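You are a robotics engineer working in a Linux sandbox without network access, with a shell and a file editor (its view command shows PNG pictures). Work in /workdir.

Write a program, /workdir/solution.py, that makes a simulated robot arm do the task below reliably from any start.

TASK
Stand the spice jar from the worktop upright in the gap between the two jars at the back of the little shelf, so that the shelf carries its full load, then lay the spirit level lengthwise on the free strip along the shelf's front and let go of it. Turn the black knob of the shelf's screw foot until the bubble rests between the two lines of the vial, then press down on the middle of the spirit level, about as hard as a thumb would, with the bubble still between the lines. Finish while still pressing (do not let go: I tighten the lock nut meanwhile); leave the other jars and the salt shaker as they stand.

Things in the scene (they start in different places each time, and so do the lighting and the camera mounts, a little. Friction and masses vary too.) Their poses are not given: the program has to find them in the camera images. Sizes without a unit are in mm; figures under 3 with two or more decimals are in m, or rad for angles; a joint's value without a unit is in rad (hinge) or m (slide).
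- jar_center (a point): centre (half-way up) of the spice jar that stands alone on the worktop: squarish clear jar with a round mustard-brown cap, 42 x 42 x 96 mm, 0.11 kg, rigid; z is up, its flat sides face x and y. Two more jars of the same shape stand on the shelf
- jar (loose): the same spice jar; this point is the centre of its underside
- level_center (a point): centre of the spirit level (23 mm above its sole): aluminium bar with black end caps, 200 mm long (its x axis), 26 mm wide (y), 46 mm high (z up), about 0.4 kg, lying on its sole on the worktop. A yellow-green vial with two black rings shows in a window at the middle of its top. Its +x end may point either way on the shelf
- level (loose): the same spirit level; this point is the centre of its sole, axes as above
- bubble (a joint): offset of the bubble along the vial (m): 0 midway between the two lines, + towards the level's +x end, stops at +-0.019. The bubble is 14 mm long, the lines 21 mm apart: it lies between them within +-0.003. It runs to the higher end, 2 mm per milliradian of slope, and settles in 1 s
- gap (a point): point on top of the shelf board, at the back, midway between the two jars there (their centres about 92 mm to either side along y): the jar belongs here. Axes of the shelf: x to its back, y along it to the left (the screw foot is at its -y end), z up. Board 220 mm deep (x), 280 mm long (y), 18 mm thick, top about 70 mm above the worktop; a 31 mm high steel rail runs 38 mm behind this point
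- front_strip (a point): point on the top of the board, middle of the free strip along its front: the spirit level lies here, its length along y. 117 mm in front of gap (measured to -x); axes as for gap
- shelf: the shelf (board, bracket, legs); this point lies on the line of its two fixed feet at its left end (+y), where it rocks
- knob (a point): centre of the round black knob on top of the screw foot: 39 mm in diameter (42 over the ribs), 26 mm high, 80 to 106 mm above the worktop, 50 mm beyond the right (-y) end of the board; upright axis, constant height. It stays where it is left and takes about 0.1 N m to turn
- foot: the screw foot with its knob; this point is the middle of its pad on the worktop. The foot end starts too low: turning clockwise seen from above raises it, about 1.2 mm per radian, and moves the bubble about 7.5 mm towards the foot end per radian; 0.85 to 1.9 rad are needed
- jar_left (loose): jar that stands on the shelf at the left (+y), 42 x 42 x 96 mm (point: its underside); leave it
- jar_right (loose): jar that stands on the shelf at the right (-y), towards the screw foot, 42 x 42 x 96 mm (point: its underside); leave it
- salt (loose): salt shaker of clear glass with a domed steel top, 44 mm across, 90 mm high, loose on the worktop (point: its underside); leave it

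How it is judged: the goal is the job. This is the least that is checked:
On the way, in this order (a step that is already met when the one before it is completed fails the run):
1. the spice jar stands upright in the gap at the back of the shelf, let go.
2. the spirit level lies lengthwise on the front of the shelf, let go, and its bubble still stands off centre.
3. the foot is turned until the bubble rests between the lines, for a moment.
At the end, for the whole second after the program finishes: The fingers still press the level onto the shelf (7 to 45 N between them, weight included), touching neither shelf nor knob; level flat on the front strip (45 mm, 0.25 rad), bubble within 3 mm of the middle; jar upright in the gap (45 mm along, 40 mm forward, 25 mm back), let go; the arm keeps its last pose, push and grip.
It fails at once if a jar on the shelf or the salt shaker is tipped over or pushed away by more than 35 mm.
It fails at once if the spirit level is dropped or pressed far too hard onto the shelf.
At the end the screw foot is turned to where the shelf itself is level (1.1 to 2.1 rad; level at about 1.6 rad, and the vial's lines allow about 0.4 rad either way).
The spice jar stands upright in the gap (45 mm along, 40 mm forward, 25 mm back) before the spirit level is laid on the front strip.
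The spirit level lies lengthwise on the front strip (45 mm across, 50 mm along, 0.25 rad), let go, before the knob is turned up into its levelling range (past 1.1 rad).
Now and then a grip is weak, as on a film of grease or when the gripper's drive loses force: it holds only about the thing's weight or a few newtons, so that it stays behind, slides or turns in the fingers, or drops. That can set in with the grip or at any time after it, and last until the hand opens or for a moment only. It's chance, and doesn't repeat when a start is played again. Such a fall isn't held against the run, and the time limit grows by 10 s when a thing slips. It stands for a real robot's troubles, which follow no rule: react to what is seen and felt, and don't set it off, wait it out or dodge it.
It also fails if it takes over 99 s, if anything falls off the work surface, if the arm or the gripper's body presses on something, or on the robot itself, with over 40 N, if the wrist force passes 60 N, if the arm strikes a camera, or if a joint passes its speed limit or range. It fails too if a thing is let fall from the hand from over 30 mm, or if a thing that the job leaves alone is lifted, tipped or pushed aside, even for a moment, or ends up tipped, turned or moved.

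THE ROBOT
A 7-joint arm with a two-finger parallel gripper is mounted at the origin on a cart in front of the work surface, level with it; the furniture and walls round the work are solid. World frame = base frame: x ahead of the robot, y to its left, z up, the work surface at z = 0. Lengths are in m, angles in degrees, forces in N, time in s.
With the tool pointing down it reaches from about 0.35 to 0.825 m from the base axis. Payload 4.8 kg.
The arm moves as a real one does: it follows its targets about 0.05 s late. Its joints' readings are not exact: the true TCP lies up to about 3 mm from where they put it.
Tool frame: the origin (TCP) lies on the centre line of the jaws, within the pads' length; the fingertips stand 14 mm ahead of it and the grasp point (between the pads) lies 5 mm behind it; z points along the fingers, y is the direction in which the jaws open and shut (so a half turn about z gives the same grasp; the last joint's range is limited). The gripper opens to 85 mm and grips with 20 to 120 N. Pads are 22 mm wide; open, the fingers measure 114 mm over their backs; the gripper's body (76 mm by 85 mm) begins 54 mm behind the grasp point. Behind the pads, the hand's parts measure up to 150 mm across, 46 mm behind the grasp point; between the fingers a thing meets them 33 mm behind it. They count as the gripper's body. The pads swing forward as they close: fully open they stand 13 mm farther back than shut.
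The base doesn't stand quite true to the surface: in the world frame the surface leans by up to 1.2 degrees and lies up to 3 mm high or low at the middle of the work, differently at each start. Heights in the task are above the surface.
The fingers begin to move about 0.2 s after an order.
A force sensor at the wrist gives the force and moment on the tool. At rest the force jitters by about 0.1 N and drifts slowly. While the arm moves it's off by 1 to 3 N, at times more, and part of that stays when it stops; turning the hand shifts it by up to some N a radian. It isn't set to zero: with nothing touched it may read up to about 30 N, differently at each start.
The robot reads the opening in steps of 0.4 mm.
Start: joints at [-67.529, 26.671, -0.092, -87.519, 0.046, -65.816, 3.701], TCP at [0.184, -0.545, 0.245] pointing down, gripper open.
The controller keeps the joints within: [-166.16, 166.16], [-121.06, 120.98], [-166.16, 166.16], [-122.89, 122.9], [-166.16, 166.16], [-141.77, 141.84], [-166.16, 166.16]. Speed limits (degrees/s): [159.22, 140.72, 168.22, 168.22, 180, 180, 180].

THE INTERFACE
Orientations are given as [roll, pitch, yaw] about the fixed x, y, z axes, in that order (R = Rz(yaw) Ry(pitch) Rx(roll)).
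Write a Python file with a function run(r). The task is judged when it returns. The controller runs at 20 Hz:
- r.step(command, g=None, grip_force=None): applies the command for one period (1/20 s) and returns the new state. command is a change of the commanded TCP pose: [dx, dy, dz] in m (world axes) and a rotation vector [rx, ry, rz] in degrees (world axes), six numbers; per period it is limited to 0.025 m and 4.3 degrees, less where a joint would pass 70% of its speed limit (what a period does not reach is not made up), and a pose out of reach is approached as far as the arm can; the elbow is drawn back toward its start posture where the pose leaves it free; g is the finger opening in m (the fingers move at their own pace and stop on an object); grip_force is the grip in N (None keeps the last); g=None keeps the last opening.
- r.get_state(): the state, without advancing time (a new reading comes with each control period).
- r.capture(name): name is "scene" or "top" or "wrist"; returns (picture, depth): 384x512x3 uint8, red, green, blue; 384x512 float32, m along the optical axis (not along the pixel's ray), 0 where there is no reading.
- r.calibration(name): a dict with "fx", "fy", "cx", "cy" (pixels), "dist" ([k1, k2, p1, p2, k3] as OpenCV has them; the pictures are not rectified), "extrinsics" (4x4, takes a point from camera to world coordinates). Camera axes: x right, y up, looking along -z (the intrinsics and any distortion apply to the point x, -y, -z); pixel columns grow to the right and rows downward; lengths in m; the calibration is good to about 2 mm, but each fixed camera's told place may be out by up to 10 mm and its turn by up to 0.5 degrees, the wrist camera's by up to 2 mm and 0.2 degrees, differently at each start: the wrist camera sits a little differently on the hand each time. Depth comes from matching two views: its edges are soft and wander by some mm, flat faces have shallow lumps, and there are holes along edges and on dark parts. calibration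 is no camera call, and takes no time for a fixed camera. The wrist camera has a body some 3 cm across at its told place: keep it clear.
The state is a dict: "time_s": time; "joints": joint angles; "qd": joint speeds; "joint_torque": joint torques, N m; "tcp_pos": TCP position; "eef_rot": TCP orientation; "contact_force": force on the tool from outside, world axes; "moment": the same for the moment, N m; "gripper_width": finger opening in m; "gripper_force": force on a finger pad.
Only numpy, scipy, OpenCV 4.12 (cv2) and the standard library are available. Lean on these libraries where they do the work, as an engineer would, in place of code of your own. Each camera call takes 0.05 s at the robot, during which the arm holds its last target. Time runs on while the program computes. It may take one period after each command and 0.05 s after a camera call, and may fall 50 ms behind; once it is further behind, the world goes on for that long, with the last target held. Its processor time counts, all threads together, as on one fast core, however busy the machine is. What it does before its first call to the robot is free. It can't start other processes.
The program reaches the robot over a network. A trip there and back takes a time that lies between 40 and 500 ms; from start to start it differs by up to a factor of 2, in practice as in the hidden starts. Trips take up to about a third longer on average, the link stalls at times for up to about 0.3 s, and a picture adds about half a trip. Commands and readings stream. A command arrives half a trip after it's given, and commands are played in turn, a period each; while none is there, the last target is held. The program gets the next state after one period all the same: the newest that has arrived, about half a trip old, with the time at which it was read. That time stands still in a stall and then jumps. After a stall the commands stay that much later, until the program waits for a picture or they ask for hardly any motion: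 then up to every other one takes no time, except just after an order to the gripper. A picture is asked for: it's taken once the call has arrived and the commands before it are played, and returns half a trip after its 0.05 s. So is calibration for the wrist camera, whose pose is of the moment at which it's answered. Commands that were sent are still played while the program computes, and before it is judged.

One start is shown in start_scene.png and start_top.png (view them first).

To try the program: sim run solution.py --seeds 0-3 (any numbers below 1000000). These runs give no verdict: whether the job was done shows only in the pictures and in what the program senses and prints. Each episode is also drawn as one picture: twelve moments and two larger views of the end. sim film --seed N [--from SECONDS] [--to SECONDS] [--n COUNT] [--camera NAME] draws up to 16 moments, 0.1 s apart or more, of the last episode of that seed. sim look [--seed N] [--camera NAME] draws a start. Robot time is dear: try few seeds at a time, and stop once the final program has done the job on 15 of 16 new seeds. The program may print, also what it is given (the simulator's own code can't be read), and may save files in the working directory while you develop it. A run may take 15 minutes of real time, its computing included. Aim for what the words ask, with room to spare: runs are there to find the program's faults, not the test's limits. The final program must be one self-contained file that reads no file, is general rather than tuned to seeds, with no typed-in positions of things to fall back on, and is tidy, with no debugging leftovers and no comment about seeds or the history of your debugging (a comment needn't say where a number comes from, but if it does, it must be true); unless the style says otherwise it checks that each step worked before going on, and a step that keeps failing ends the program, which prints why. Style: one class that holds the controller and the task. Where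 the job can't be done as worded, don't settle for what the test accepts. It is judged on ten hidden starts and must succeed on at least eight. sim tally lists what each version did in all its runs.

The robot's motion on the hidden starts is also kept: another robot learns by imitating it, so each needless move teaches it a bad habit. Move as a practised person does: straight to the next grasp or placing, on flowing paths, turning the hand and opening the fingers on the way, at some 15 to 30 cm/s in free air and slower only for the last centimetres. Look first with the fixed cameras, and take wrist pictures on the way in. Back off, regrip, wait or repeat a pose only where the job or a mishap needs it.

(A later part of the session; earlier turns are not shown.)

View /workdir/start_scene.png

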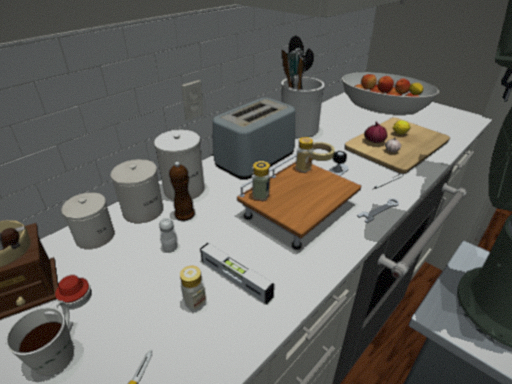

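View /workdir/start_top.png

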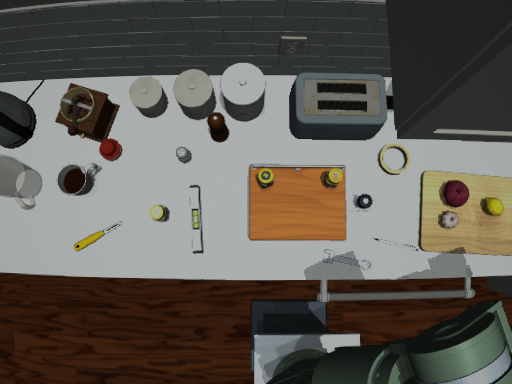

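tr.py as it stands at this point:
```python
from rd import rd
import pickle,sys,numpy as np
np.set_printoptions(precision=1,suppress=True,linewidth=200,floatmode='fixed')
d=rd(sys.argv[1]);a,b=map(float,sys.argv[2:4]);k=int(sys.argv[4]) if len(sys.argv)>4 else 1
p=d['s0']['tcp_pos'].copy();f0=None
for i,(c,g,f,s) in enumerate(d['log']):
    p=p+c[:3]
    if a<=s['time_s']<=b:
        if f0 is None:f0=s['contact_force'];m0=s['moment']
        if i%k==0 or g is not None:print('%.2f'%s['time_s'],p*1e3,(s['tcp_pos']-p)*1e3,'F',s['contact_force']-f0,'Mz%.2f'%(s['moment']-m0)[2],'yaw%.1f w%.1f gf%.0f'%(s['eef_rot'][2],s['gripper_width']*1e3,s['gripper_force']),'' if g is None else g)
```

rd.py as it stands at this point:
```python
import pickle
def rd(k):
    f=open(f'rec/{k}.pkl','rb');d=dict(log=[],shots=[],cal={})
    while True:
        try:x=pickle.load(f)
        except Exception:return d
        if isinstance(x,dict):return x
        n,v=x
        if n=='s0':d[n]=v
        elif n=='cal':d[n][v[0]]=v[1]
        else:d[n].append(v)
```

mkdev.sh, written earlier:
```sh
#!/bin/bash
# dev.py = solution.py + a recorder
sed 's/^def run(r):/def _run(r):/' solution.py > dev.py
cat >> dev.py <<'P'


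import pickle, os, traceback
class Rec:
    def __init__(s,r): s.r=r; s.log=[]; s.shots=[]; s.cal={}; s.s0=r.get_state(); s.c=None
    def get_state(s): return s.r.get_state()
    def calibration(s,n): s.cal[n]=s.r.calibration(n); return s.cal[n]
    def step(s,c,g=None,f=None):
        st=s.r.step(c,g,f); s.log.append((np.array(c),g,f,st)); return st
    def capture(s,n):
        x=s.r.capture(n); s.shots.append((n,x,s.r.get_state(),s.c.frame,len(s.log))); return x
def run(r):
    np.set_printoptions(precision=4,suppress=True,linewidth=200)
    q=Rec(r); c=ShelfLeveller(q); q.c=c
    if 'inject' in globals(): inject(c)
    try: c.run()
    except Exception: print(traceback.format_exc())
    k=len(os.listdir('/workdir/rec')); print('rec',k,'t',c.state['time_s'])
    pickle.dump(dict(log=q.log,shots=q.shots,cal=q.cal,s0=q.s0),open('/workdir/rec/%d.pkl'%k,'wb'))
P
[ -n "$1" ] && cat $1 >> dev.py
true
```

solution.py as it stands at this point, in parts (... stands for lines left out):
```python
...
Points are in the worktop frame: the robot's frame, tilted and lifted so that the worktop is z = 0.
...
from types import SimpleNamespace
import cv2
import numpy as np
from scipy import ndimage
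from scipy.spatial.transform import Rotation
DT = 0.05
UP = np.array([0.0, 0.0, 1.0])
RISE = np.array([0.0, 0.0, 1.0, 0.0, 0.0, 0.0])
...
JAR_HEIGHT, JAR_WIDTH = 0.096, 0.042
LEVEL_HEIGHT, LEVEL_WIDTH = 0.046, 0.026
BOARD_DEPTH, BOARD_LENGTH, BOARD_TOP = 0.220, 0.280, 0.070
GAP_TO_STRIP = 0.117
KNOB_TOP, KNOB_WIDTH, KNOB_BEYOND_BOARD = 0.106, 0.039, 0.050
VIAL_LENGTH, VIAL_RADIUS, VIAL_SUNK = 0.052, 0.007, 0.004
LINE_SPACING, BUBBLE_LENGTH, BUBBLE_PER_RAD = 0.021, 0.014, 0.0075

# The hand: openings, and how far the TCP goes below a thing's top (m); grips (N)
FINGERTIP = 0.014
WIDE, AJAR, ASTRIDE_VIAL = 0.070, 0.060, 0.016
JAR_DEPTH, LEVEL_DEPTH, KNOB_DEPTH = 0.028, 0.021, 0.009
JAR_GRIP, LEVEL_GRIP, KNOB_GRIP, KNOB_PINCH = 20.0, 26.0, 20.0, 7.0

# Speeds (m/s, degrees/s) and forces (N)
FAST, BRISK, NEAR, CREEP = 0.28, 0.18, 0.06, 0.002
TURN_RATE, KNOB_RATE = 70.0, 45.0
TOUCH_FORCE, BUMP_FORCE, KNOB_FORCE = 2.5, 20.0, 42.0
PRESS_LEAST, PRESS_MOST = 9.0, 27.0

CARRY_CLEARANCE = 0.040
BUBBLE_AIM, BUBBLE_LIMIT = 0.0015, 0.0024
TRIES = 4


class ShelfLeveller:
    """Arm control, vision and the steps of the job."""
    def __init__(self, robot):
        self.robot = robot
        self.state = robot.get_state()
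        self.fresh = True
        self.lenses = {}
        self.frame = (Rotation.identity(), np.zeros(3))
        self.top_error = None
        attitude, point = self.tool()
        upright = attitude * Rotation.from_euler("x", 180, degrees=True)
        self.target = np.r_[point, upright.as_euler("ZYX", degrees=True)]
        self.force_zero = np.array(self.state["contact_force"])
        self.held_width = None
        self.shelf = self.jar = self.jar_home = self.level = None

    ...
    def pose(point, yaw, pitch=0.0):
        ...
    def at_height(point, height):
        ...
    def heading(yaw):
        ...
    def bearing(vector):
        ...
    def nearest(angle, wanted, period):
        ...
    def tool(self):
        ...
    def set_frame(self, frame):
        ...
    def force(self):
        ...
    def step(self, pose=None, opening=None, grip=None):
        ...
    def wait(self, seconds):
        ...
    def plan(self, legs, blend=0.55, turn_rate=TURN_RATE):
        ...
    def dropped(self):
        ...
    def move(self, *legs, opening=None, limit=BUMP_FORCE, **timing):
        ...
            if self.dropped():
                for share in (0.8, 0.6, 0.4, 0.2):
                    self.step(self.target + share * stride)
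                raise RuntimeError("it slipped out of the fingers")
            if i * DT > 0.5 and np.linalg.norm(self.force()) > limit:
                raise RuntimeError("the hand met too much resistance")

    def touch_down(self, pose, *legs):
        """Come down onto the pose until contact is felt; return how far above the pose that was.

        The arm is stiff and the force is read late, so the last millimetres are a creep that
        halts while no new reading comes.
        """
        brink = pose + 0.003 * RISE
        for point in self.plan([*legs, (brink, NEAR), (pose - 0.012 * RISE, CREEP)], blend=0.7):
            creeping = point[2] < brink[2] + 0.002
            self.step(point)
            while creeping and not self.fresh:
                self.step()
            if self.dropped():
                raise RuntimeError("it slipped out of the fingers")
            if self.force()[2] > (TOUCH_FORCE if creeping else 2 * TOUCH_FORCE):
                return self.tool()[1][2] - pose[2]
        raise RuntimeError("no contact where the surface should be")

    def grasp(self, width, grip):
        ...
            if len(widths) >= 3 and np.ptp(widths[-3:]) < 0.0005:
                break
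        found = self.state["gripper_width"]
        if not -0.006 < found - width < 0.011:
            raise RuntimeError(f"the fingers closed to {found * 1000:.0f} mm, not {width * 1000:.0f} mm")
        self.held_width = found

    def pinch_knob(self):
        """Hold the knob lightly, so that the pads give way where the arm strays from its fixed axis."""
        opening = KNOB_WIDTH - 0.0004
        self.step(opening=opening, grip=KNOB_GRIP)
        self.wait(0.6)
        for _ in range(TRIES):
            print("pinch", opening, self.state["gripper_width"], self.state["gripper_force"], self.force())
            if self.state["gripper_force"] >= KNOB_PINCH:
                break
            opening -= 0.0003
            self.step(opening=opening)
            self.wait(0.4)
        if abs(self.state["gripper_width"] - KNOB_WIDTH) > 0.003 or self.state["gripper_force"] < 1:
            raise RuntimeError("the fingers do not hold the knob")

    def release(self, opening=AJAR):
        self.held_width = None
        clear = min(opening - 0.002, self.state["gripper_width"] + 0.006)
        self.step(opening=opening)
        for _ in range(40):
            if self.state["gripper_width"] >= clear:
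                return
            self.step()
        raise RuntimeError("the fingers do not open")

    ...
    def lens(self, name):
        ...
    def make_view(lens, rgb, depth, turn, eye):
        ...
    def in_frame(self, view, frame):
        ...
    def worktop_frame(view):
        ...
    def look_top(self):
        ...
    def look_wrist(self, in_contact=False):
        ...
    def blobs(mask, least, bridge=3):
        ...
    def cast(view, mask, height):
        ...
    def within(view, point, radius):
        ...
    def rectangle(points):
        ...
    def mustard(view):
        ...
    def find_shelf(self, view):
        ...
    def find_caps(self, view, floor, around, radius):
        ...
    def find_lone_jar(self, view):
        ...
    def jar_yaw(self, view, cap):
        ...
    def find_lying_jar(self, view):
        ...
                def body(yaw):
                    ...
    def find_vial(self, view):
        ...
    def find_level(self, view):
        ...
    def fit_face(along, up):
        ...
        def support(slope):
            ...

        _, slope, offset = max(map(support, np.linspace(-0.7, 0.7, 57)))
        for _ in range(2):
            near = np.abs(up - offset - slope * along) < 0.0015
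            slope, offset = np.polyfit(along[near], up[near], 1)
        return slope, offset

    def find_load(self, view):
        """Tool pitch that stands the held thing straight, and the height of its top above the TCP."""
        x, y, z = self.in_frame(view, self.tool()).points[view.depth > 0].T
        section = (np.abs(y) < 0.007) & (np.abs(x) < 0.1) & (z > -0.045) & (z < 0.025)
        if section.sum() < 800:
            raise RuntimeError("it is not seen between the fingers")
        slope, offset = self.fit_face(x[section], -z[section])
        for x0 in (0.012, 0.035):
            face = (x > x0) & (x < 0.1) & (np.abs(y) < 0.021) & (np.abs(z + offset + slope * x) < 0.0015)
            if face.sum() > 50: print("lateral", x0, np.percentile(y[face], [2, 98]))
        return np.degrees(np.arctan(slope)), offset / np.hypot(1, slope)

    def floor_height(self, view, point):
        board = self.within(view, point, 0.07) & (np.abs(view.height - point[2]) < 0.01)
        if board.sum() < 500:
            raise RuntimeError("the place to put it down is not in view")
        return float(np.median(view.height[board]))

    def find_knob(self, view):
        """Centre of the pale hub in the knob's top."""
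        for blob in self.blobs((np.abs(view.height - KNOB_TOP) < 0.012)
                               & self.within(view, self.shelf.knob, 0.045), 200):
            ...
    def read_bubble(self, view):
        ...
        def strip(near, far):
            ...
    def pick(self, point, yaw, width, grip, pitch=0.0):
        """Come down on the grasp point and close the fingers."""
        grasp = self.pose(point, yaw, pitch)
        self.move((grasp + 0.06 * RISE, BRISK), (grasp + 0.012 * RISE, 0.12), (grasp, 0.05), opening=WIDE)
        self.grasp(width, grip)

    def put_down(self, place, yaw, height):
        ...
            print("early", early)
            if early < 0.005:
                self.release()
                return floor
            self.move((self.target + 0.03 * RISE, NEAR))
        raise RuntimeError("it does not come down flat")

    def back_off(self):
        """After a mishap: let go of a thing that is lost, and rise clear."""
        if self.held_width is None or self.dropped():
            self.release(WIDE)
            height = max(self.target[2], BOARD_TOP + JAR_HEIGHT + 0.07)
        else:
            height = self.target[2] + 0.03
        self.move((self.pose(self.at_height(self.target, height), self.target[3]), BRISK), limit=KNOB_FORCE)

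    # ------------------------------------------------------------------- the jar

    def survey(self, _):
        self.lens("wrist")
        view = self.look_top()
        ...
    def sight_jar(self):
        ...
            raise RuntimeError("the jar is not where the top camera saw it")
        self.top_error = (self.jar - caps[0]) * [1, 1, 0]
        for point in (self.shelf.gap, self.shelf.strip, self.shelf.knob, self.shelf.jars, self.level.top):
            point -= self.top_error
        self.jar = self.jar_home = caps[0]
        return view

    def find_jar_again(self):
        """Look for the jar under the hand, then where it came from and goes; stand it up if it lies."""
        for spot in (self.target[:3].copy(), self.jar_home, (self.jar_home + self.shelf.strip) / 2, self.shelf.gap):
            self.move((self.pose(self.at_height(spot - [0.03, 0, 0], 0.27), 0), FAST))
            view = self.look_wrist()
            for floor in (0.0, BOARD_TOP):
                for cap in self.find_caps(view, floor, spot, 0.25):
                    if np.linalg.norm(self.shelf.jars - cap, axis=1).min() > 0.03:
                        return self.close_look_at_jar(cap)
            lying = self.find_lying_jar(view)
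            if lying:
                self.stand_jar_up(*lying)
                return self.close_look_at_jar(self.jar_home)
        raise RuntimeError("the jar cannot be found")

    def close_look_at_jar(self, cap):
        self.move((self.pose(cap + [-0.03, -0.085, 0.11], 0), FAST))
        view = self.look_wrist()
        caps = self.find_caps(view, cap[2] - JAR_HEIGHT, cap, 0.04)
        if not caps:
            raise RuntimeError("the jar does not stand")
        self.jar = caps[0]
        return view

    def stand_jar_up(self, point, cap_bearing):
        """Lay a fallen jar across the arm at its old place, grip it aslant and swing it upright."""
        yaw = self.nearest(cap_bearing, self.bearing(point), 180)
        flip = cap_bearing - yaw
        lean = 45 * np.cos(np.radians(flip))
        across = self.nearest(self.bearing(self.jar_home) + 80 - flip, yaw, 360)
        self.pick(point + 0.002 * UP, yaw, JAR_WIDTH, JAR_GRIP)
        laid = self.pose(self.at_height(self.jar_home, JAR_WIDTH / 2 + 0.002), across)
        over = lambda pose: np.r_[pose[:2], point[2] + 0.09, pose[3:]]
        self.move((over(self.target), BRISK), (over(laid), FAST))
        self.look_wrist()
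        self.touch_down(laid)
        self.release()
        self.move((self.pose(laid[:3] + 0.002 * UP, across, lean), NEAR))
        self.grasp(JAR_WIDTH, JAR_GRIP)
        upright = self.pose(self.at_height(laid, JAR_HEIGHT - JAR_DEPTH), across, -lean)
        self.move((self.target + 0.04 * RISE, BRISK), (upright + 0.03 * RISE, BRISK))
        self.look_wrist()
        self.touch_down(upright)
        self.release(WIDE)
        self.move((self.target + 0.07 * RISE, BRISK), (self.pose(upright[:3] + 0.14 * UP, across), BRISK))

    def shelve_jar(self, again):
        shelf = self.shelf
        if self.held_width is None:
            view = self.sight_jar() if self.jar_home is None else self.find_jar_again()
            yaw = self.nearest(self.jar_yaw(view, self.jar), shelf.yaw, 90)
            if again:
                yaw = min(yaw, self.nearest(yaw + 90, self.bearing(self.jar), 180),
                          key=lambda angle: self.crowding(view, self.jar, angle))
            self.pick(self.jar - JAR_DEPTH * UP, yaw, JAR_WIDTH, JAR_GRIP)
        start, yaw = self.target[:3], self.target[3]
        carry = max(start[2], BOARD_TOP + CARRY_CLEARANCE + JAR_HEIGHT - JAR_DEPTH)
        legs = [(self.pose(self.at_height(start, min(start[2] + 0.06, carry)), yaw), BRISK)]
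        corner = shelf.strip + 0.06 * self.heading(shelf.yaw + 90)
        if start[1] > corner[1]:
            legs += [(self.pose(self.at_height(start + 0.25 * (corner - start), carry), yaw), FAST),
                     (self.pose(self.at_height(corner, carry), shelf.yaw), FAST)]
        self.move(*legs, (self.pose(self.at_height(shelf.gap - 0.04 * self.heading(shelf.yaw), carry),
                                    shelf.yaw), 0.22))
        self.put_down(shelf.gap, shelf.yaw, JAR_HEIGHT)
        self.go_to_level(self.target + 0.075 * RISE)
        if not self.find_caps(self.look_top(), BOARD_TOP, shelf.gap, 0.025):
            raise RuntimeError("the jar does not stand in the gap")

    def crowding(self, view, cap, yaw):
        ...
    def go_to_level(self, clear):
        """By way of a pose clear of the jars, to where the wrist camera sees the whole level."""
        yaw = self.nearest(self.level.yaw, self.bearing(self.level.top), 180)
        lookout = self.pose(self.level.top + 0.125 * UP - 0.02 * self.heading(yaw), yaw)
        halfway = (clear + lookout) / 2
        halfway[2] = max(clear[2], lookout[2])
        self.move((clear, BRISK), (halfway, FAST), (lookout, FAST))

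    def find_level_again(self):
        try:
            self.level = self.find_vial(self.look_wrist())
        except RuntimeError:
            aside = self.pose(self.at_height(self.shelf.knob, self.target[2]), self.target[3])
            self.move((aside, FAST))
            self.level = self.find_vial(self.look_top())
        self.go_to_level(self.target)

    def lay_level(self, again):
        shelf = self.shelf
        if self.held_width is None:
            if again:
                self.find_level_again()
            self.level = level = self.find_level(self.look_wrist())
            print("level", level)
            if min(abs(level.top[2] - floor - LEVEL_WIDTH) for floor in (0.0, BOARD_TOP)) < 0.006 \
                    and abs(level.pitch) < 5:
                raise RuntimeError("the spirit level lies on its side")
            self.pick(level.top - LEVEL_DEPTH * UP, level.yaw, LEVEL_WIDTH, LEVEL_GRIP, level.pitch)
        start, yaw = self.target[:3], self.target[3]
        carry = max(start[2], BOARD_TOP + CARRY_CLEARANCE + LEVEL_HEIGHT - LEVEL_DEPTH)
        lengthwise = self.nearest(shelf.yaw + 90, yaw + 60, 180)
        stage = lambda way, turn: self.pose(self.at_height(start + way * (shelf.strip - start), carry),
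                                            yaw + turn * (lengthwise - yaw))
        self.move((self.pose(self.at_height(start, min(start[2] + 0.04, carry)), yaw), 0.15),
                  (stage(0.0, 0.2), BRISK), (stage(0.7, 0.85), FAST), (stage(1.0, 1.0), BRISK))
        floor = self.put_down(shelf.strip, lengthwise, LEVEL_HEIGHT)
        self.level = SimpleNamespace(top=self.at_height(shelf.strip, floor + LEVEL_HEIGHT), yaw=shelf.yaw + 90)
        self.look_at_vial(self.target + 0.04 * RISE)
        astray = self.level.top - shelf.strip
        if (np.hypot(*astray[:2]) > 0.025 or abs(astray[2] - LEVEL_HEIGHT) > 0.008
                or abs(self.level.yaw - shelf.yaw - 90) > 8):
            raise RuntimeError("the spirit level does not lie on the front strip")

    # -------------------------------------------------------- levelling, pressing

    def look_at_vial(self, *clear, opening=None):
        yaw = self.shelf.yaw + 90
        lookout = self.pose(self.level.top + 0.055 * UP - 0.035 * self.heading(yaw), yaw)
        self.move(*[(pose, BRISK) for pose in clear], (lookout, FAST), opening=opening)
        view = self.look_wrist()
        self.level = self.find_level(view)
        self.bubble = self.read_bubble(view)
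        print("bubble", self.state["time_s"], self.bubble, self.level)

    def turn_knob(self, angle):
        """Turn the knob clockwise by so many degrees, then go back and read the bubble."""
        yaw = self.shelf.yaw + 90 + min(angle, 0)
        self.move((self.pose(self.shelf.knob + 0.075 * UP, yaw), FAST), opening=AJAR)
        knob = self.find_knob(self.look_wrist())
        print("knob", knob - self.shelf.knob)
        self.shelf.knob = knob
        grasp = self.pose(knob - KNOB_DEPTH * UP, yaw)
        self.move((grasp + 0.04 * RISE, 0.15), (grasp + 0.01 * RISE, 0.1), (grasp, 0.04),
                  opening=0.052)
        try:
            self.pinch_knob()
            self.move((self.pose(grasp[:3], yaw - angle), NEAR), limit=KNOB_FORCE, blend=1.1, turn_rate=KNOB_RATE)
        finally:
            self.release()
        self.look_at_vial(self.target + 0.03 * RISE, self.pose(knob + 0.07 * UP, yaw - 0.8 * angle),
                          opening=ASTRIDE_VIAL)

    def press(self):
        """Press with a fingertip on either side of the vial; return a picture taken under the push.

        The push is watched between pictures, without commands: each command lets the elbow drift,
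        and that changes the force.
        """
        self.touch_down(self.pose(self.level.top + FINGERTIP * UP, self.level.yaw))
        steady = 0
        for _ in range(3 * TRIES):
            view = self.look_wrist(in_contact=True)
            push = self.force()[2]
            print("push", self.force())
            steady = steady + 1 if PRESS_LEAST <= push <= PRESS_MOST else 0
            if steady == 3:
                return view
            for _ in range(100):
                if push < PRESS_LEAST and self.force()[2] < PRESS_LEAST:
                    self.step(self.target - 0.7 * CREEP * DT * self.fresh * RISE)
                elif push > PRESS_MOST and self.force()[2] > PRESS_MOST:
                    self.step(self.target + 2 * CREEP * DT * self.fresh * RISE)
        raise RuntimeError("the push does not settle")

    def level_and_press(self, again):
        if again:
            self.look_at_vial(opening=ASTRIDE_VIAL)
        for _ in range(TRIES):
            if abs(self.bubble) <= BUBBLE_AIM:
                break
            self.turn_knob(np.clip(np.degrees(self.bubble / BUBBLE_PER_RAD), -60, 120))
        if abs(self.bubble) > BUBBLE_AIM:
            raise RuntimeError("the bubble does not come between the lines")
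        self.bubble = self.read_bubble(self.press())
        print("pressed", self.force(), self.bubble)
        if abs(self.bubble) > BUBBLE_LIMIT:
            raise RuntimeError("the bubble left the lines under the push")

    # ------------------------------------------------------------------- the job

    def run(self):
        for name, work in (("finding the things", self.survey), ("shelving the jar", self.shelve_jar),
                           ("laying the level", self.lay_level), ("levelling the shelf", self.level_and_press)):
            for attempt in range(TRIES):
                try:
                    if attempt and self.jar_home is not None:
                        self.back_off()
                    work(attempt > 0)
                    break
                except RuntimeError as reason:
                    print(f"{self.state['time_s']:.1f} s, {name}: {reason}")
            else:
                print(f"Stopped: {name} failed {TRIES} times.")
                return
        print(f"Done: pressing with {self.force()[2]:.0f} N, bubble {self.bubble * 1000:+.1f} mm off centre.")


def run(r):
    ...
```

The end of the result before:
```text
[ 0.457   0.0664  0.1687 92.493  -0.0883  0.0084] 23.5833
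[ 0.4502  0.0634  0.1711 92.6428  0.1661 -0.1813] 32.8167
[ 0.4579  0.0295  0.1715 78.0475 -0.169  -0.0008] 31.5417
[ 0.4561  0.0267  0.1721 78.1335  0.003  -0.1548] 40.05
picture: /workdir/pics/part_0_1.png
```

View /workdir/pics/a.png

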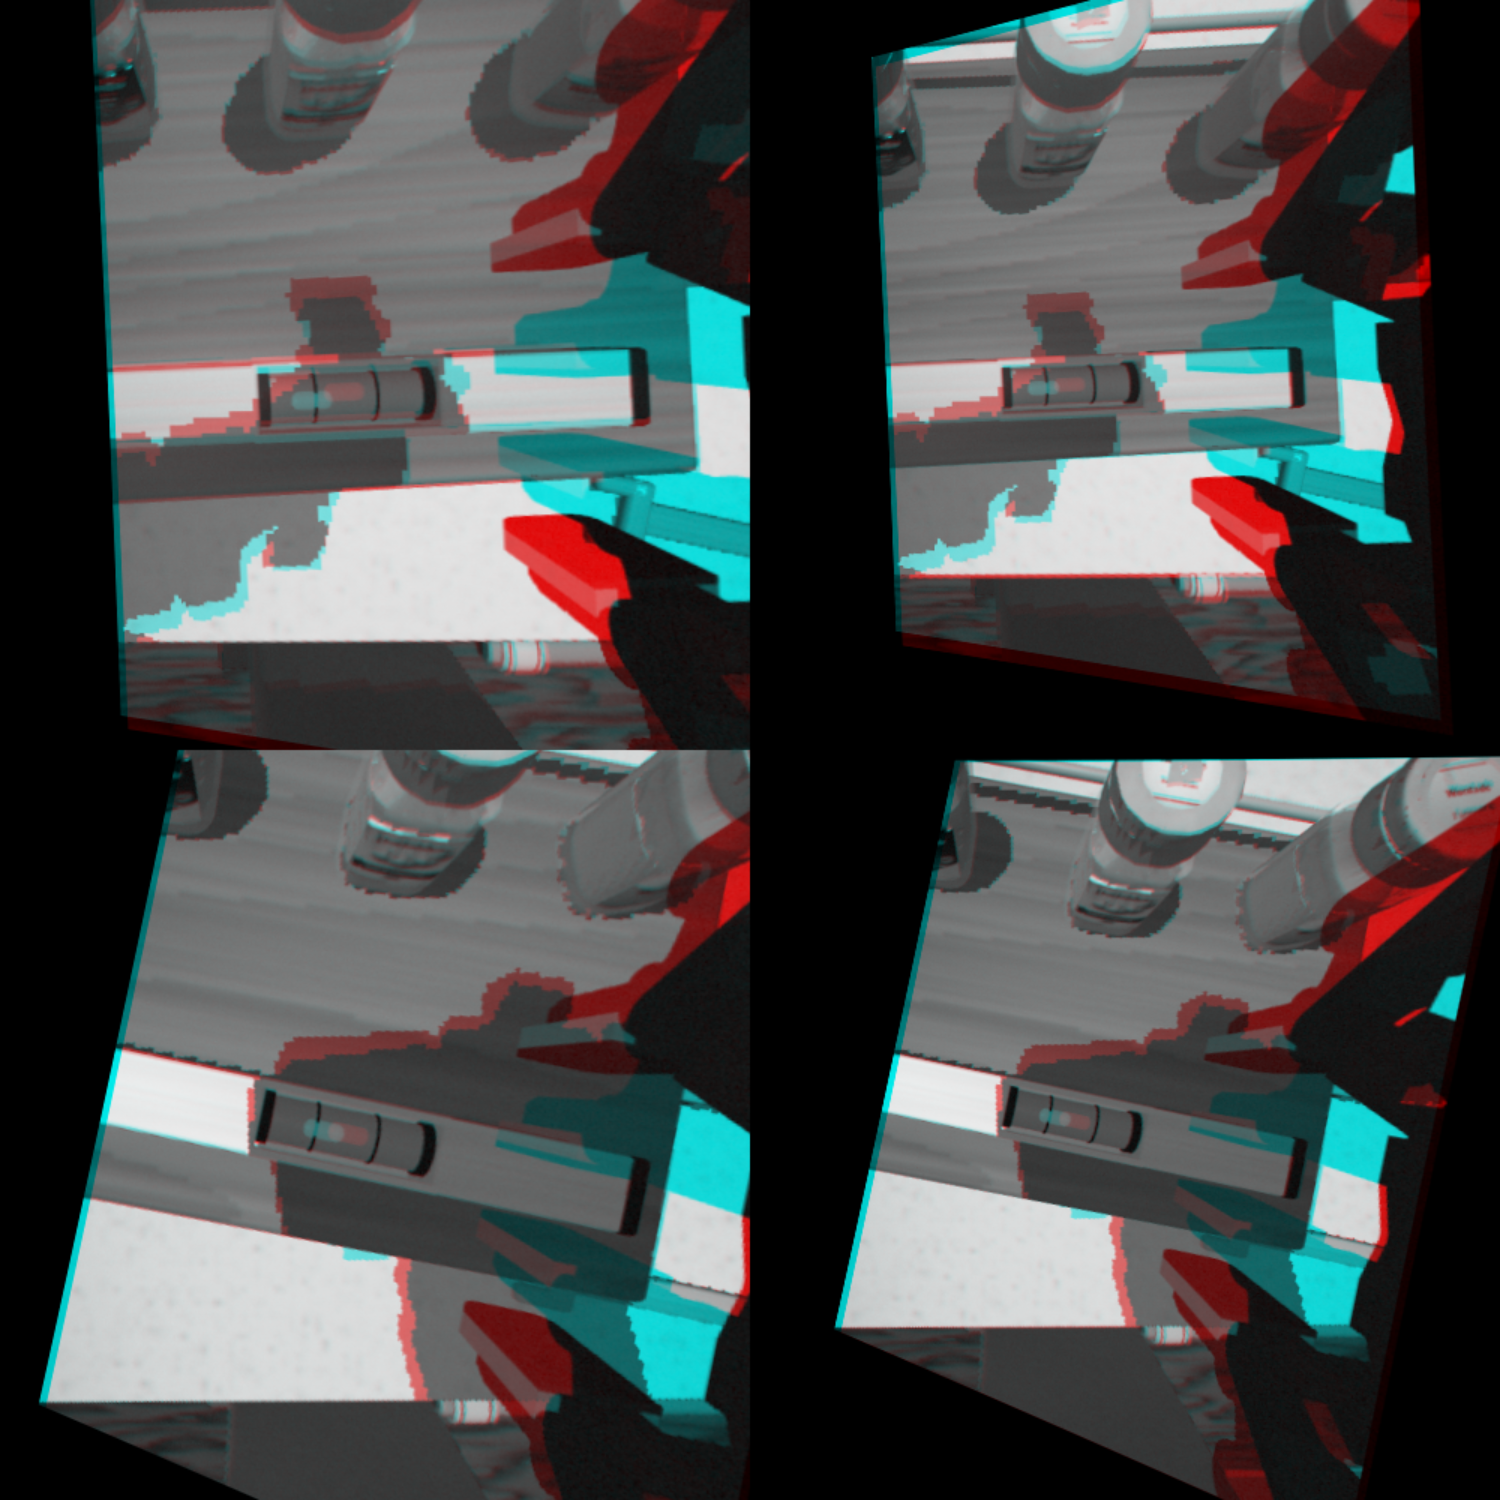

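```bash
cd /workdir; cat > ed.py <<'E'
s=open('solution.py').read()
def rep(a,b):
    global s
    assert s.count(a)==1,a
    s=s.replace(a,b)
def repf(name,nxt,b):
    global s
    i=s.index('    def '+name+'(');j=s.index(nxt,i+10);s=s[:i]+b+s[j:]
def save():open('solution.py','w').write(s)
E
python3 - <<'E'
exec(open('ed.py').read())
import re
s=re.sub(r'\n +print\("(load|early|level|bubble|knob|push|pressed|pinch)".*','',s)
rep("20.0, 26.0, 20.0, 7.0","20.0, 26.0, 20.0, 6.0")
rep("self.shelf = self.jar = self.jar_home = self.level = None","self.shelf = self.jar = self.jar_home = self.level = self.vial_view = self.bubble = None")
rep("def touch_down(self, pose, *legs):","def touch_down(self, pose, *legs, force=TOUCH_FORCE):")
rep("(TOUCH_FORCE if creeping else 2 * TOUCH_FORCE)","(force if creeping else 2 * TOUCH_FORCE)")
rep("self.touch_down(self.pose(self.level.top + FINGERTIP * UP, self.level.yaw))","self.step(opening=ASTRIDE_VIAL)\n        self.touch_down(self.pose(self.level.top + FINGERTIP * UP, self.level.yaw), force=PRESS_LEAST / 2)")
repf('pinch_knob','    def release','''    def pinch_knob(self):
        """Hold the knob lightly, so that the pads give way where the arm strays from its fixed axis."""
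        opening = KNOB_WIDTH - 0.0006
        self.step(opening=opening, grip=KNOB_GRIP)
        for _ in range(30):
            if self.state["gripper_width"] < KNOB_WIDTH + 0.0005:
                break
            self.step()
        self.wait(0.1)
        for _ in range(2):
            if self.state["gripper_force"] < KNOB_PINCH:
                opening -= 0.0003
                self.step(opening=opening)
                self.wait(0.4)
        if abs(self.state["gripper_width"] - KNOB_WIDTH) > 0.003 or self.state["gripper_force"] < 0.5:
            raise RuntimeError("the fingers do not hold the knob")

''')
repf('find_load','    def floor_height','''    def find_load(self, view):
        """Tool pitch that stands the held thing straight, and the height of its top above the TCP.

        The jaws centre the thing, so where it is seen also corrects the camera's sideways place.
        """
        x, y, z = self.in_frame(view, self.tool()).points[view.depth > 0].T
        inside = (np.abs(x) < 0.1) & (z > -0.045) & (z < 0.025)
        section = inside & (np.abs(y) < 0.007)
        if section.sum() < 800:
            raise RuntimeError("it is not seen between the fingers")
        slope, offset = self.fit_face(x[section], -z[section])
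        face = inside & (x > 0.012) & (np.abs(y) < 0.021) & (np.abs(z + offset + slope * x) < 0.0015)
        if face.sum() > 300:
            view.lens.place[1] -= np.clip(np.percentile(y[face], [2, 98]).mean(), -0.003, 0.003)
        return np.degrees(np.arctan(slope)), offset / np.hypot(1, slope)

''')
rep("(grasp, 0.05), opening=WIDE)","(grasp, 0.05),\n                  opening=max(AJAR, width + 0.028))")
repf('back_off','    # ---','''    def back_off(self):
        """After a mishap: rise clear, with open fingers unless they still hold the thing."""
        height = self.target[2] + 0.03
        if self.held_width is None or self.dropped():
            self.release(WIDE)
            height = max(self.target[2], SEARCH_HEIGHT)
        self.move((self.pose(self.at_height(self.target, height), self.target[3]), BRISK), limit=KNOB_FORCE)

''')
rep("CARRY_CLEARANCE = 0.040","CARRY_CLEARANCE, SEARCH_HEIGHT = 0.040, 0.230")
repf('find_jar_again','    def stand_jar_up','''    def find_jar_again(self):
        """Look for the jar under the hand, then along its way; stand it up if it lies."""
        spots = [self.target[:3], self.jar_home, (self.jar_home + self.shelf.strip) / 2, self.shelf.gap]
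        while spots:
            spot = spots.pop(0)
            self.move((self.pose(self.at_height(spot - [0.03, 0.03, 0], SEARCH_HEIGHT + 0.02), 0), FAST))
            view = self.look_wrist()
            for floor in (0.0, BOARD_TOP):
                for cap in self.find_caps(view, floor, spot, 0.13):
                    if np.linalg.norm(self.shelf.jars - cap, axis=1).min() > 0.03:
                        self.jar = cap
                        return view
            lying = self.find_lying_jar(view)
            if lying and not self.stood_up:
                self.stand_jar_up(*lying)
                spots.insert(0, self.jar_home)
        raise RuntimeError("the jar cannot be found")

'''.replace("""        while spots:
            spot = spots.pop(0)
""","""        for spot in spots:
""").replace("""            self.move((self.pose(self.at_height(spot - [0.03, 0.03, 0], SEARCH_HEIGHT + 0.02), 0), FAST))
            view = self.look_wrist()
            for floor in (0.0, BOARD_TOP):
                for cap in self.find_caps(view, floor, spot, 0.13):
                    if np.linalg.norm(self.shelf.jars - cap, axis=1).min() > 0.03:
                        self.jar = cap
                        return view
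            lying = self.find_lying_jar(view)
            if lying and not self.stood_up:
                self.stand_jar_up(*lying)
                spots.insert(0, self.jar_home)
        raise RuntimeError("the jar cannot be found")
""","""            view, cap = self.look_for_jar(spot)
            lying = self.find_lying_jar(view) if cap is None else None
            if lying:
                self.stand_jar_up(*lying)
                view, cap = self.look_for_jar(self.jar_home)
            if cap is not None:
                self.jar = cap
                return view
        raise RuntimeError("the jar cannot be found")

    def look_for_jar(self, spot):
        \"\"\"A picture from above the spot, and the cap of our jar if it stands near there.\"\"\"
        self.move((self.pose(self.at_height(spot - [0.03, 0.03, 0], SEARCH_HEIGHT + 0.02), 0), FAST))
        view = self.look_wrist()
        caps = self.find_caps(view, 0.0, spot, 0.13) + self.find_caps(view, BOARD_TOP, spot, 0.13)
        return view, next((cap for cap in caps if np.linalg.norm(self.shelf.jars - cap, axis=1).min() > 0.03), None)
"""))
repf('find_level_again','    def lay_level','''    def find_level_again(self):
        """A wrist picture of the level after a mishap, moving over it first if it is not below."""
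        view = self.look_wrist()
        try:
            self.level = self.find_vial(view)
            if np.hypot(*(self.level.top - self.target[:3])[:2]) < 0.03:
                return view
        except RuntimeError:
            self.move((self.pose(self.at_height(self.shelf.knob, SEARCH_HEIGHT), self.target[3]), FAST))
            self.level = self.find_vial(self.look_top())
        self.go_to_level(self.target)
        return self.look_wrist()

''')
rep('''            if again:
                self.find_level_again()
            self.level = level = self.find_level(self.look_wrist())
''','''            self.level = level = self.find_level(self.find_level_again() if again else self.look_wrist())
''')
repf('look_at_vial','    def turn_knob','''    def look_at_vial(self, *clear):
        yaw = self.shelf.yaw + 90
        lookout = self.pose(self.level.top + 0.055 * UP - 0.035 * self.heading(yaw), yaw)
        self.move(*[(pose, BRISK) for pose in clear], (lookout, FAST), opening=AJAR)
        self.vial_view = self.look_wrist()
        self.level = self.find_level(self.vial_view)

''')
rep("FAST), opening=AJAR)\n        knob","FAST))\n        knob")
rep('''self.pose(knob + 0.07 * UP, yaw - 0.8 * angle),
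                          opening=ASTRIDE_VIAL)''','''self.pose(knob + 0.07 * UP, yaw - 0.8 * angle))''')
rep("then go back and read the bubble","then go back to the vial")
repf('level_and_press','        self.bubble = self.read_bubble(self.press','''    def level_and_press(self, again):
        if again:
            self.look_at_vial()
        for turns in range(TRIES + 1):
            self.bubble = self.read_bubble(self.vial_view)
            if abs(self.bubble) <= BUBBLE_AIM:
                break
            if turns == TRIES:
                raise RuntimeError("the bubble does not come between the lines")
            self.turn_knob(np.clip(np.degrees(self.bubble / BUBBLE_PER_RAD), -60, 120))
''')
rep("(grasp, 0.04),\n                  opening=0.052)","(grasp, 0.04))")
save()
s=open('mkdev.sh').read()
s=s.replace("    if 'inject' in","""    def spy(n):
        f=getattr(c,n)
        def g(*a,**k):
            x=f(*a,**k); print('  %.1f'%c.state['time_s'],n,np.round(x,4) if n in('find_load','touch_down','read_bubble','jar_yaw') else x, np.round(c.force(),1) if n in('touch_down','pinch_knob') else '', c.state['gripper_force'] if n=='pinch_knob' else ''); return x
        setattr(c,n,g)
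    for n in ('find_load','touch_down','read_bubble','pinch_knob','find_lying_jar'): spy(n)
    if 'inject' in""")
open('mkdev.sh','w').write(s)
E
./mkdev.sh; sim run dev.py --seeds 3-6
```

```text
seed 3: ran (38.53 s)
  peaks (forces smoothed over 0.04 s; joint_speed as a share of its limit): {'wrist_N': 27.57, 'joint_speed': 0.51}
  printed:
    rec 7
      9.9 find_load [-1.0881  0.0271]  
      12.6 touch_down 0.0006 [0.4 0.4 3.3] 
      20.2 find_load [-0.0165  0.0197]  
      22.6 touch_down 0.0009 [-1.4  0.1  7.7] 
      24.1 read_bubble 0.0136  
      27.4 pinch_knob None [-0.7  0.   7.1] 9.043242931365967
      33.5 read_bubble 0.0009  
      36.7 touch_down 0.0002 [-2.   1.6  6.5] 
      37.2 read_bubble 0.0006  
    Done: pressing with 15 N, bubble +0.6 mm off centre.
seed 4: ran (35.32 s, 0.05 s of it while the program computed)
  peaks (forces smoothed over 0.04 s; joint_speed as a share of its limit): {'wrist_N': 39.89, 'joint_speed': 0.5}
  printed:
    rec 6
      10.1 find_load [-0.3745  0.0212]  
      12.3 touch_down 0.0008 [1.  0.1 2.7] 
      20.0 find_load [-0.0698  0.0199]  
      21.5 touch_down 0.0014 [-4.5  2.  22.7] 
      23.0 read_bubble 0.0095  
      26.3 pinch_knob None [1.3 0.1 7.7] 9.741815775632858
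      31.4 read_bubble 0.0006  
      33.5 touch_down 0.0022 [-1.9  0.7 13.1] 
      34.0 read_bubble 0.0009  
    Done: pressing with 15 N, bubble +0.9 mm off centre.
seed 5: ran (37.81 s)
  peaks (forces smoothed over 0.04 s; joint_speed as a share of its limit): {'wrist_N': 30.69, 'joint_speed': 0.5}
  printed:
    rec 5
      10.0 find_load [-1.5645  0.0276]  
      12.4 touch_down 0.0011 [ 1.1 -2.7  5.4] 
      20.2 find_load [-0.0539  0.0202]  
      21.8 touch_down 0.0015 [ 0.9 -0.4  3.1] 
      23.4 read_bubble 0.0139  
      26.7 pinch_knob None [1.6 0.7 9.4] 9.73826989531517
      33.0 read_bubble 0.0011  
      34.6 touch_down 0.002 [-1.8 -1.7 15.8] 
      36.5 read_bubble 0.0009  
    Done: pressing with 20 N, bubble +0.9 mm off centre.
seed 6: ran (37.98 s)
  peaks (forces smoothed over 0.04 s; joint_speed as a share of its limit): {'wrist_N': 27.95, 'joint_speed': 0.52}
  printed:
    rec 8
      10.0 find_load [-0.7163  0.0273]  
      13.0 touch_down 0.0007 [ 1.  -1.9  7.3] 
      21.0 find_load [0.5153 0.0197]  
      23.5 touch_down 0.0005 [-0.9 -1.5  2.9] 
      25.0 read_bubble 0.0068  
      28.2 pinch_knob None [-1.3  0.5  7.1] 9.040139615535736
      32.6 read_bubble 0.0001  
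      36.2 touch_down -0.0008 [-0.9  0.7  5.9] 
      36.6 read_bubble 0.0002  
    Done: pressing with 11 N, bubble +0.2 mm off centre.
seed 3 drawn, picture: /workdir/pics/film_22_3.png
seed 4 drawn, picture: /workdir/pics/film_22_4.png
seed 5 drawn, picture: /workdir/pics/film_22_5.png
seed 6 drawn, picture: /workdir/pics/film_22_6.png
4 run
```

```bash
cd /workdir; python3 tr.py 6 20.1 22 2; echo;  python3 tr.py 6 31.9 34 2; echo; python3 tr.py 5 33.3 37 2; cat > pk.py <<'E'
from rd import rd
import sys,numpy as np
for k in sys.argv[1:]:
    d=rd(k);f0=d['shots'][1][2]['contact_force'];ev=[];on=False
    for c,g,f,s in d['log']:
        F=np.linalg.norm(s['contact_force']-f0)
        if F>12:
            if not ev or s['time_s']-ev[-1][2]>.8: ev.append([s['time_s'],F,0])
            ev[-1][1]=max(ev[-1][1],F);ev[-1][2]=s['time_s']
    print(k,' '.join('%.1fs:%.0fN'%(a,b) for a,b,_ in ev))
E
python3 pk.py 5 6 7 8
```

```text
20.18 [481.7  80.1 138.9] [ 0.3 -0.5  2.7] F [0.5 0.2 1.0] Mz-0.00 yaw79.3 w25.5 gf26 
20.27 [481.7  80.1 135.6] [-0.8 -0.3  4.4] F [0.0 0.0 0.8] Mz-0.01 yaw79.2 w25.5 gf26 
20.38 [481.6  80.1 130.4] [-0.6 -0.7  7.1] F [ 0.4 -0.1  0.5] Mz0.01 yaw79.2 w25.5 gf26 
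20.48 [481.5  80.1 123.9] [ 0.5 -0.2  9.8] F [-0.7  0.2  1.0] Mz-0.00 yaw79.2 w25.5 gf26 
20.57 [481.4  80.1 117.3] [ 2.1  0.2 10.7] F [ 0.8 -0.8  0.6] Mz0.00 yaw79.2 w25.5 gf26 
20.68 [481.4  80.1 111.5] [1.5 0.0 8.8] F [-0.4 -0.5  0.9] Mz0.00 yaw79.2 w25.5 gf26 
20.78 [481.3  80.1 106.9] [-0.2 -0.5  5.2] F [-0.6 -0.1 -0.2] Mz0.00 yaw79.2 w25.5 gf26 
20.88 [481.3  80.1 103.8] [-0.8 -0.6  3.0] F [-0.3  0.1 -0.0] Mz-0.01 yaw79.2 w25.5 gf26 
20.98 [481.2  80.1 102.1] [-0.5 -0.5  1.9] F [ 0.2 -0.1 -0.3] Mz0.00 yaw79.2 w25.5 gf26 
21.07 [481.2  80.1 101.4] [-0.5 -0.5  1.0] F [0.0 0.3 0.2] Mz-0.02 yaw79.2 w25.5 gf26 
21.18 [481.2  80.1 101.1] [-0.9 -0.6  0.7] F [-0.2  0.4  0.4] Mz-0.01 yaw79.2 w25.5 gf26 
21.27 [481.2  80.1 100.9] [-1.5 -0.8  0.7] F [-0.1  0.3  0.5] Mz-0.01 yaw79.2 w25.5 gf26 
21.38 [481.2  80.1 100.7] [-2.4 -1.0  0.5] F [0.2 0.1 0.7] Mz-0.00 yaw79.2 w25.5 gf26 
21.48 [481.2  80.1 100.5] [-3.5 -1.3 -0.1] F [-0.1  0.4  0.6] Mz0.00 yaw79.2 w25.5 gf26 
21.57 [481.2  80.1 100.4] [-3.5 -1.3 -0.2] F [-22.5  -1.3  34.8] Mz0.01 yaw79.2 w25.5 gf30 0.06
21.68 [481.2  80.1 100.4] [-3.5 -1.3 -0.2] F [-19.5   1.1  36.8] Mz0.08 yaw79.2 w25.5 gf31 
21.77 [481.2  80.1 100.4] [-3.5 -1.3 -0.2] F [-18.2   0.0  30.1] Mz0.03 yaw79.2 w25.5 gf30 
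21.88 [481.2  80.1 100.4] [-2.9 -1.2 -0.1] F [-0.3 -0.0  4.5] Mz-0.00 yaw79.2 w34.0 gf0 
21.98 [481.2  80.1 101.0] [-1.9 -0.9 -0.6] F [-0.0 -0.0  5.0] Mz-0.01 yaw79.2 w47.7 gf0 

31.90 [472.2  51.3 165.9] [-3.1 -5.4  4.7] F [0.0 0.0 0.0] Mz0.00 yaw79.4 w21.8 gf0 
32.00 [472.9  55.1 161.7] [-1.7 -5.9  6.4] F [ 0.9 -0.6  2.0] Mz0.00 yaw79.3 w15.9 gf0 
32.10 [473.6  59.1 157.3] [-1.2 -6.0  6.8] F [ 0.5 -0.6  1.2] Mz0.01 yaw79.3 w15.9 gf0 
32.21 [474.3  63.1 152.9] [-1.3 -5.6  5.9] F [0.3 0.1 1.1] Mz0.01 yaw79.3 w15.9 gf0 
32.30 [475.0  67.1 148.5] [-1.4 -5.8  6.0] F [ 1.1 -0.1  0.7] Mz0.01 yaw79.3 w15.9 gf0 
32.40 [475.6  70.8 144.3] [-1.4 -5.7  5.8] F [ 0.6 -0.0  1.0] Mz0.01 yaw79.2 w15.9 gf0 
32.50 [476.2  74.0 140.8] [-1.3 -5.0  5.2] F [-0.7 -0.5  0.7] Mz0.00 yaw79.2 w15.9 gf0 
32.60 [476.6  76.2 138.3] [-0.9 -3.6  4.0] F [-1.0 -0.5  1.8] Mz0.00 yaw79.2 w15.9 gf0 
32.70 [476.8  77.3 136.9] [-0.2 -2.0  2.6] F [ 0.6 -0.0  1.8] Mz-0.00 yaw79.2 w15.9 gf0 
32.80 [476.8  77.7 136.2] [-0.1 -0.9  1.2] F [0.2 0.4 1.6] Mz0.00 yaw79.2 w15.9 gf0 
32.91 [476.8  77.8 136.0] [-0.1 -0.5  0.7] F [-0.2 -0.1  1.2] Mz0.01 yaw79.2 w15.9 gf0 
33.00 [476.8  77.8 135.8] [ 0.2 -0.5  1.0] F [-0.1 -0.2  1.2] Mz-0.00 yaw79.1 w15.9 gf0 
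33.10 [476.8  77.8 135.6] [ 0.4 -0.5  1.5] F [-0.2 -0.1  1.4] Mz0.01 yaw79.0 w15.9 gf0 
33.20 [476.8  77.8 135.4] [ 0.5 -0.5  1.6] F [0.1 0.1 1.2] Mz0.00 yaw79.1 w15.9 gf0 
33.30 [476.8  77.8 135.2] [ 0.3 -0.5  1.4] F [ 0.4 -0.1  1.6] Mz0.02 yaw79.1 w15.9 gf0 
33.40 [476.8  77.8 135.0] [ 0.2 -0.4  1.0] F [0.2 0.1 1.1] Mz0.00 yaw79.1 w15.9 gf0 

33.35 [470.1  58.6 164.3] [-3.5 -3.0  0.8] F [-0.4  0.0 -0.3] Mz-0.01 yaw82.5 w54.0 gf0 
33.45 [470.4  60.9 161.9] [-1.9 -4.4  3.4] F [-0.7 -0.5  0.4] Mz0.00 yaw82.5 w39.2 gf0 
33.55 [470.9  64.3 158.5] [-0.8 -5.5  5.9] F [-0.7 -0.6  0.5] Mz-0.02 yaw82.6 w24.4 gf0 
33.65 [471.4  68.2 154.4] [-0.7 -6.4  7.2] F [ 0.3 -1.2  0.4] Mz-0.00 yaw82.6 w15.9 gf0 
33.75 [471.9  72.4 150.1] [-0.9 -6.9  7.4] F [-0.1 -0.9  0.2] Mz0.00 yaw82.6 w15.9 gf0 
33.85 [472.5  76.5 145.8] [-1.1 -6.8  7.0] F [-0.7  0.1 -0.2] Mz-0.01 yaw82.6 w15.9 gf0 
33.94 [473.0  80.7 141.6] [-1.2 -7.1  7.0] F [-0.2 -0.8  0.3] Mz0.01 yaw82.5 w15.9 gf0 
33.94 [473.5  84.6 137.5] [ -1.7 -10.9  11.0] F [-0.2 -0.8  0.3] Mz0.01 yaw82.5 w15.9 gf0 
34.14 [473.9  87.8 134.2] [-2.2 -8.7  7.8] F [-0.0  0.0 -0.5] Mz0.00 yaw82.6 w15.9 gf0 
34.25 [474.2  90.0 131.8] [-0.8 -9.4  9.8] F [0.7 0.1 0.9] Mz-0.00 yaw82.4 w15.9 gf0 
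34.35 [474.4  91.2 130.4] [ 0.2 -6.5  8.7] F [-0.5  0.1  0.5] Mz-0.01 yaw82.3 w15.9 gf0 
34.45 [474.4  91.6 129.8] [ 0.3 -3.3  5.2] F [-0.1  0.3 -0.5] Mz-0.01 yaw82.4 w15.9 gf0 
34.55 [474.4  91.6 129.6] [-0.5 -1.2  1.5] F [-0.0  0.8 -0.0] Mz0.01 yaw82.5 w15.9 gf0 
34.65 [474.4  91.7 129.4] [-0.7 -0.6 -0.1] F [-2.0 -1.7 16.0] Mz-0.01 yaw82.4 w15.9 gf8 
35.08 [474.4  91.7 129.2] [ 0.4 -0.5  1.2] F [-0.2  0.1 -0.1] Mz0.00 yaw82.3 w15.9 gf0 
35.17 [474.4  91.7 129.1] [ 0.3 -0.5  1.3] F [ 0.0  0.3 -0.2] Mz-0.01 yaw82.4 w15.9 gf0 
35.28 [474.4  91.7 128.9] [-0.2 -0.3  0.9] F [-0.1 -0.1 -0.2] Mz0.00 yaw82.4 w15.9 gf0 
35.38 [474.4  91.7 128.8] [ 0.2 -0.5  0.8] F [-0.3  0.3  0.2] Mz-0.00 yaw82.4 w15.9 gf0 
35.48 [474.4  91.7 128.7] [ 0.2 -0.5  0.7] F [ 0.6 -1.1  3.2] Mz-0.02 yaw82.4 w15.9 gf2 
35.58 [474.4  91.7 128.5] [ 0.2 -0.5  0.8] F [-1.7 -1.0  5.2] Mz-0.00 yaw82.4 w15.9 gf3 
35.68 [474.4  91.7 128.4] [ 0.2 -0.5  1.0] F [-0.2 -1.0  3.8] Mz-0.01 yaw82.4 w15.9 gf2 
35.78 [474.4  91.7 128.2] [ 0.2 -0.5  1.1] F [-1.1 -0.9  7.5] Mz-0.02 yaw82.4 w15.9 gf4 
5 7.3s:13N 17.6s:26N 27.1s:33N 34.6s:16N
6 21.5s:42N 26.7s:32N 33.5s:13N
7 22.6s:17N 27.9s:29N
8 18.2s:14N 28.7s:28N
```

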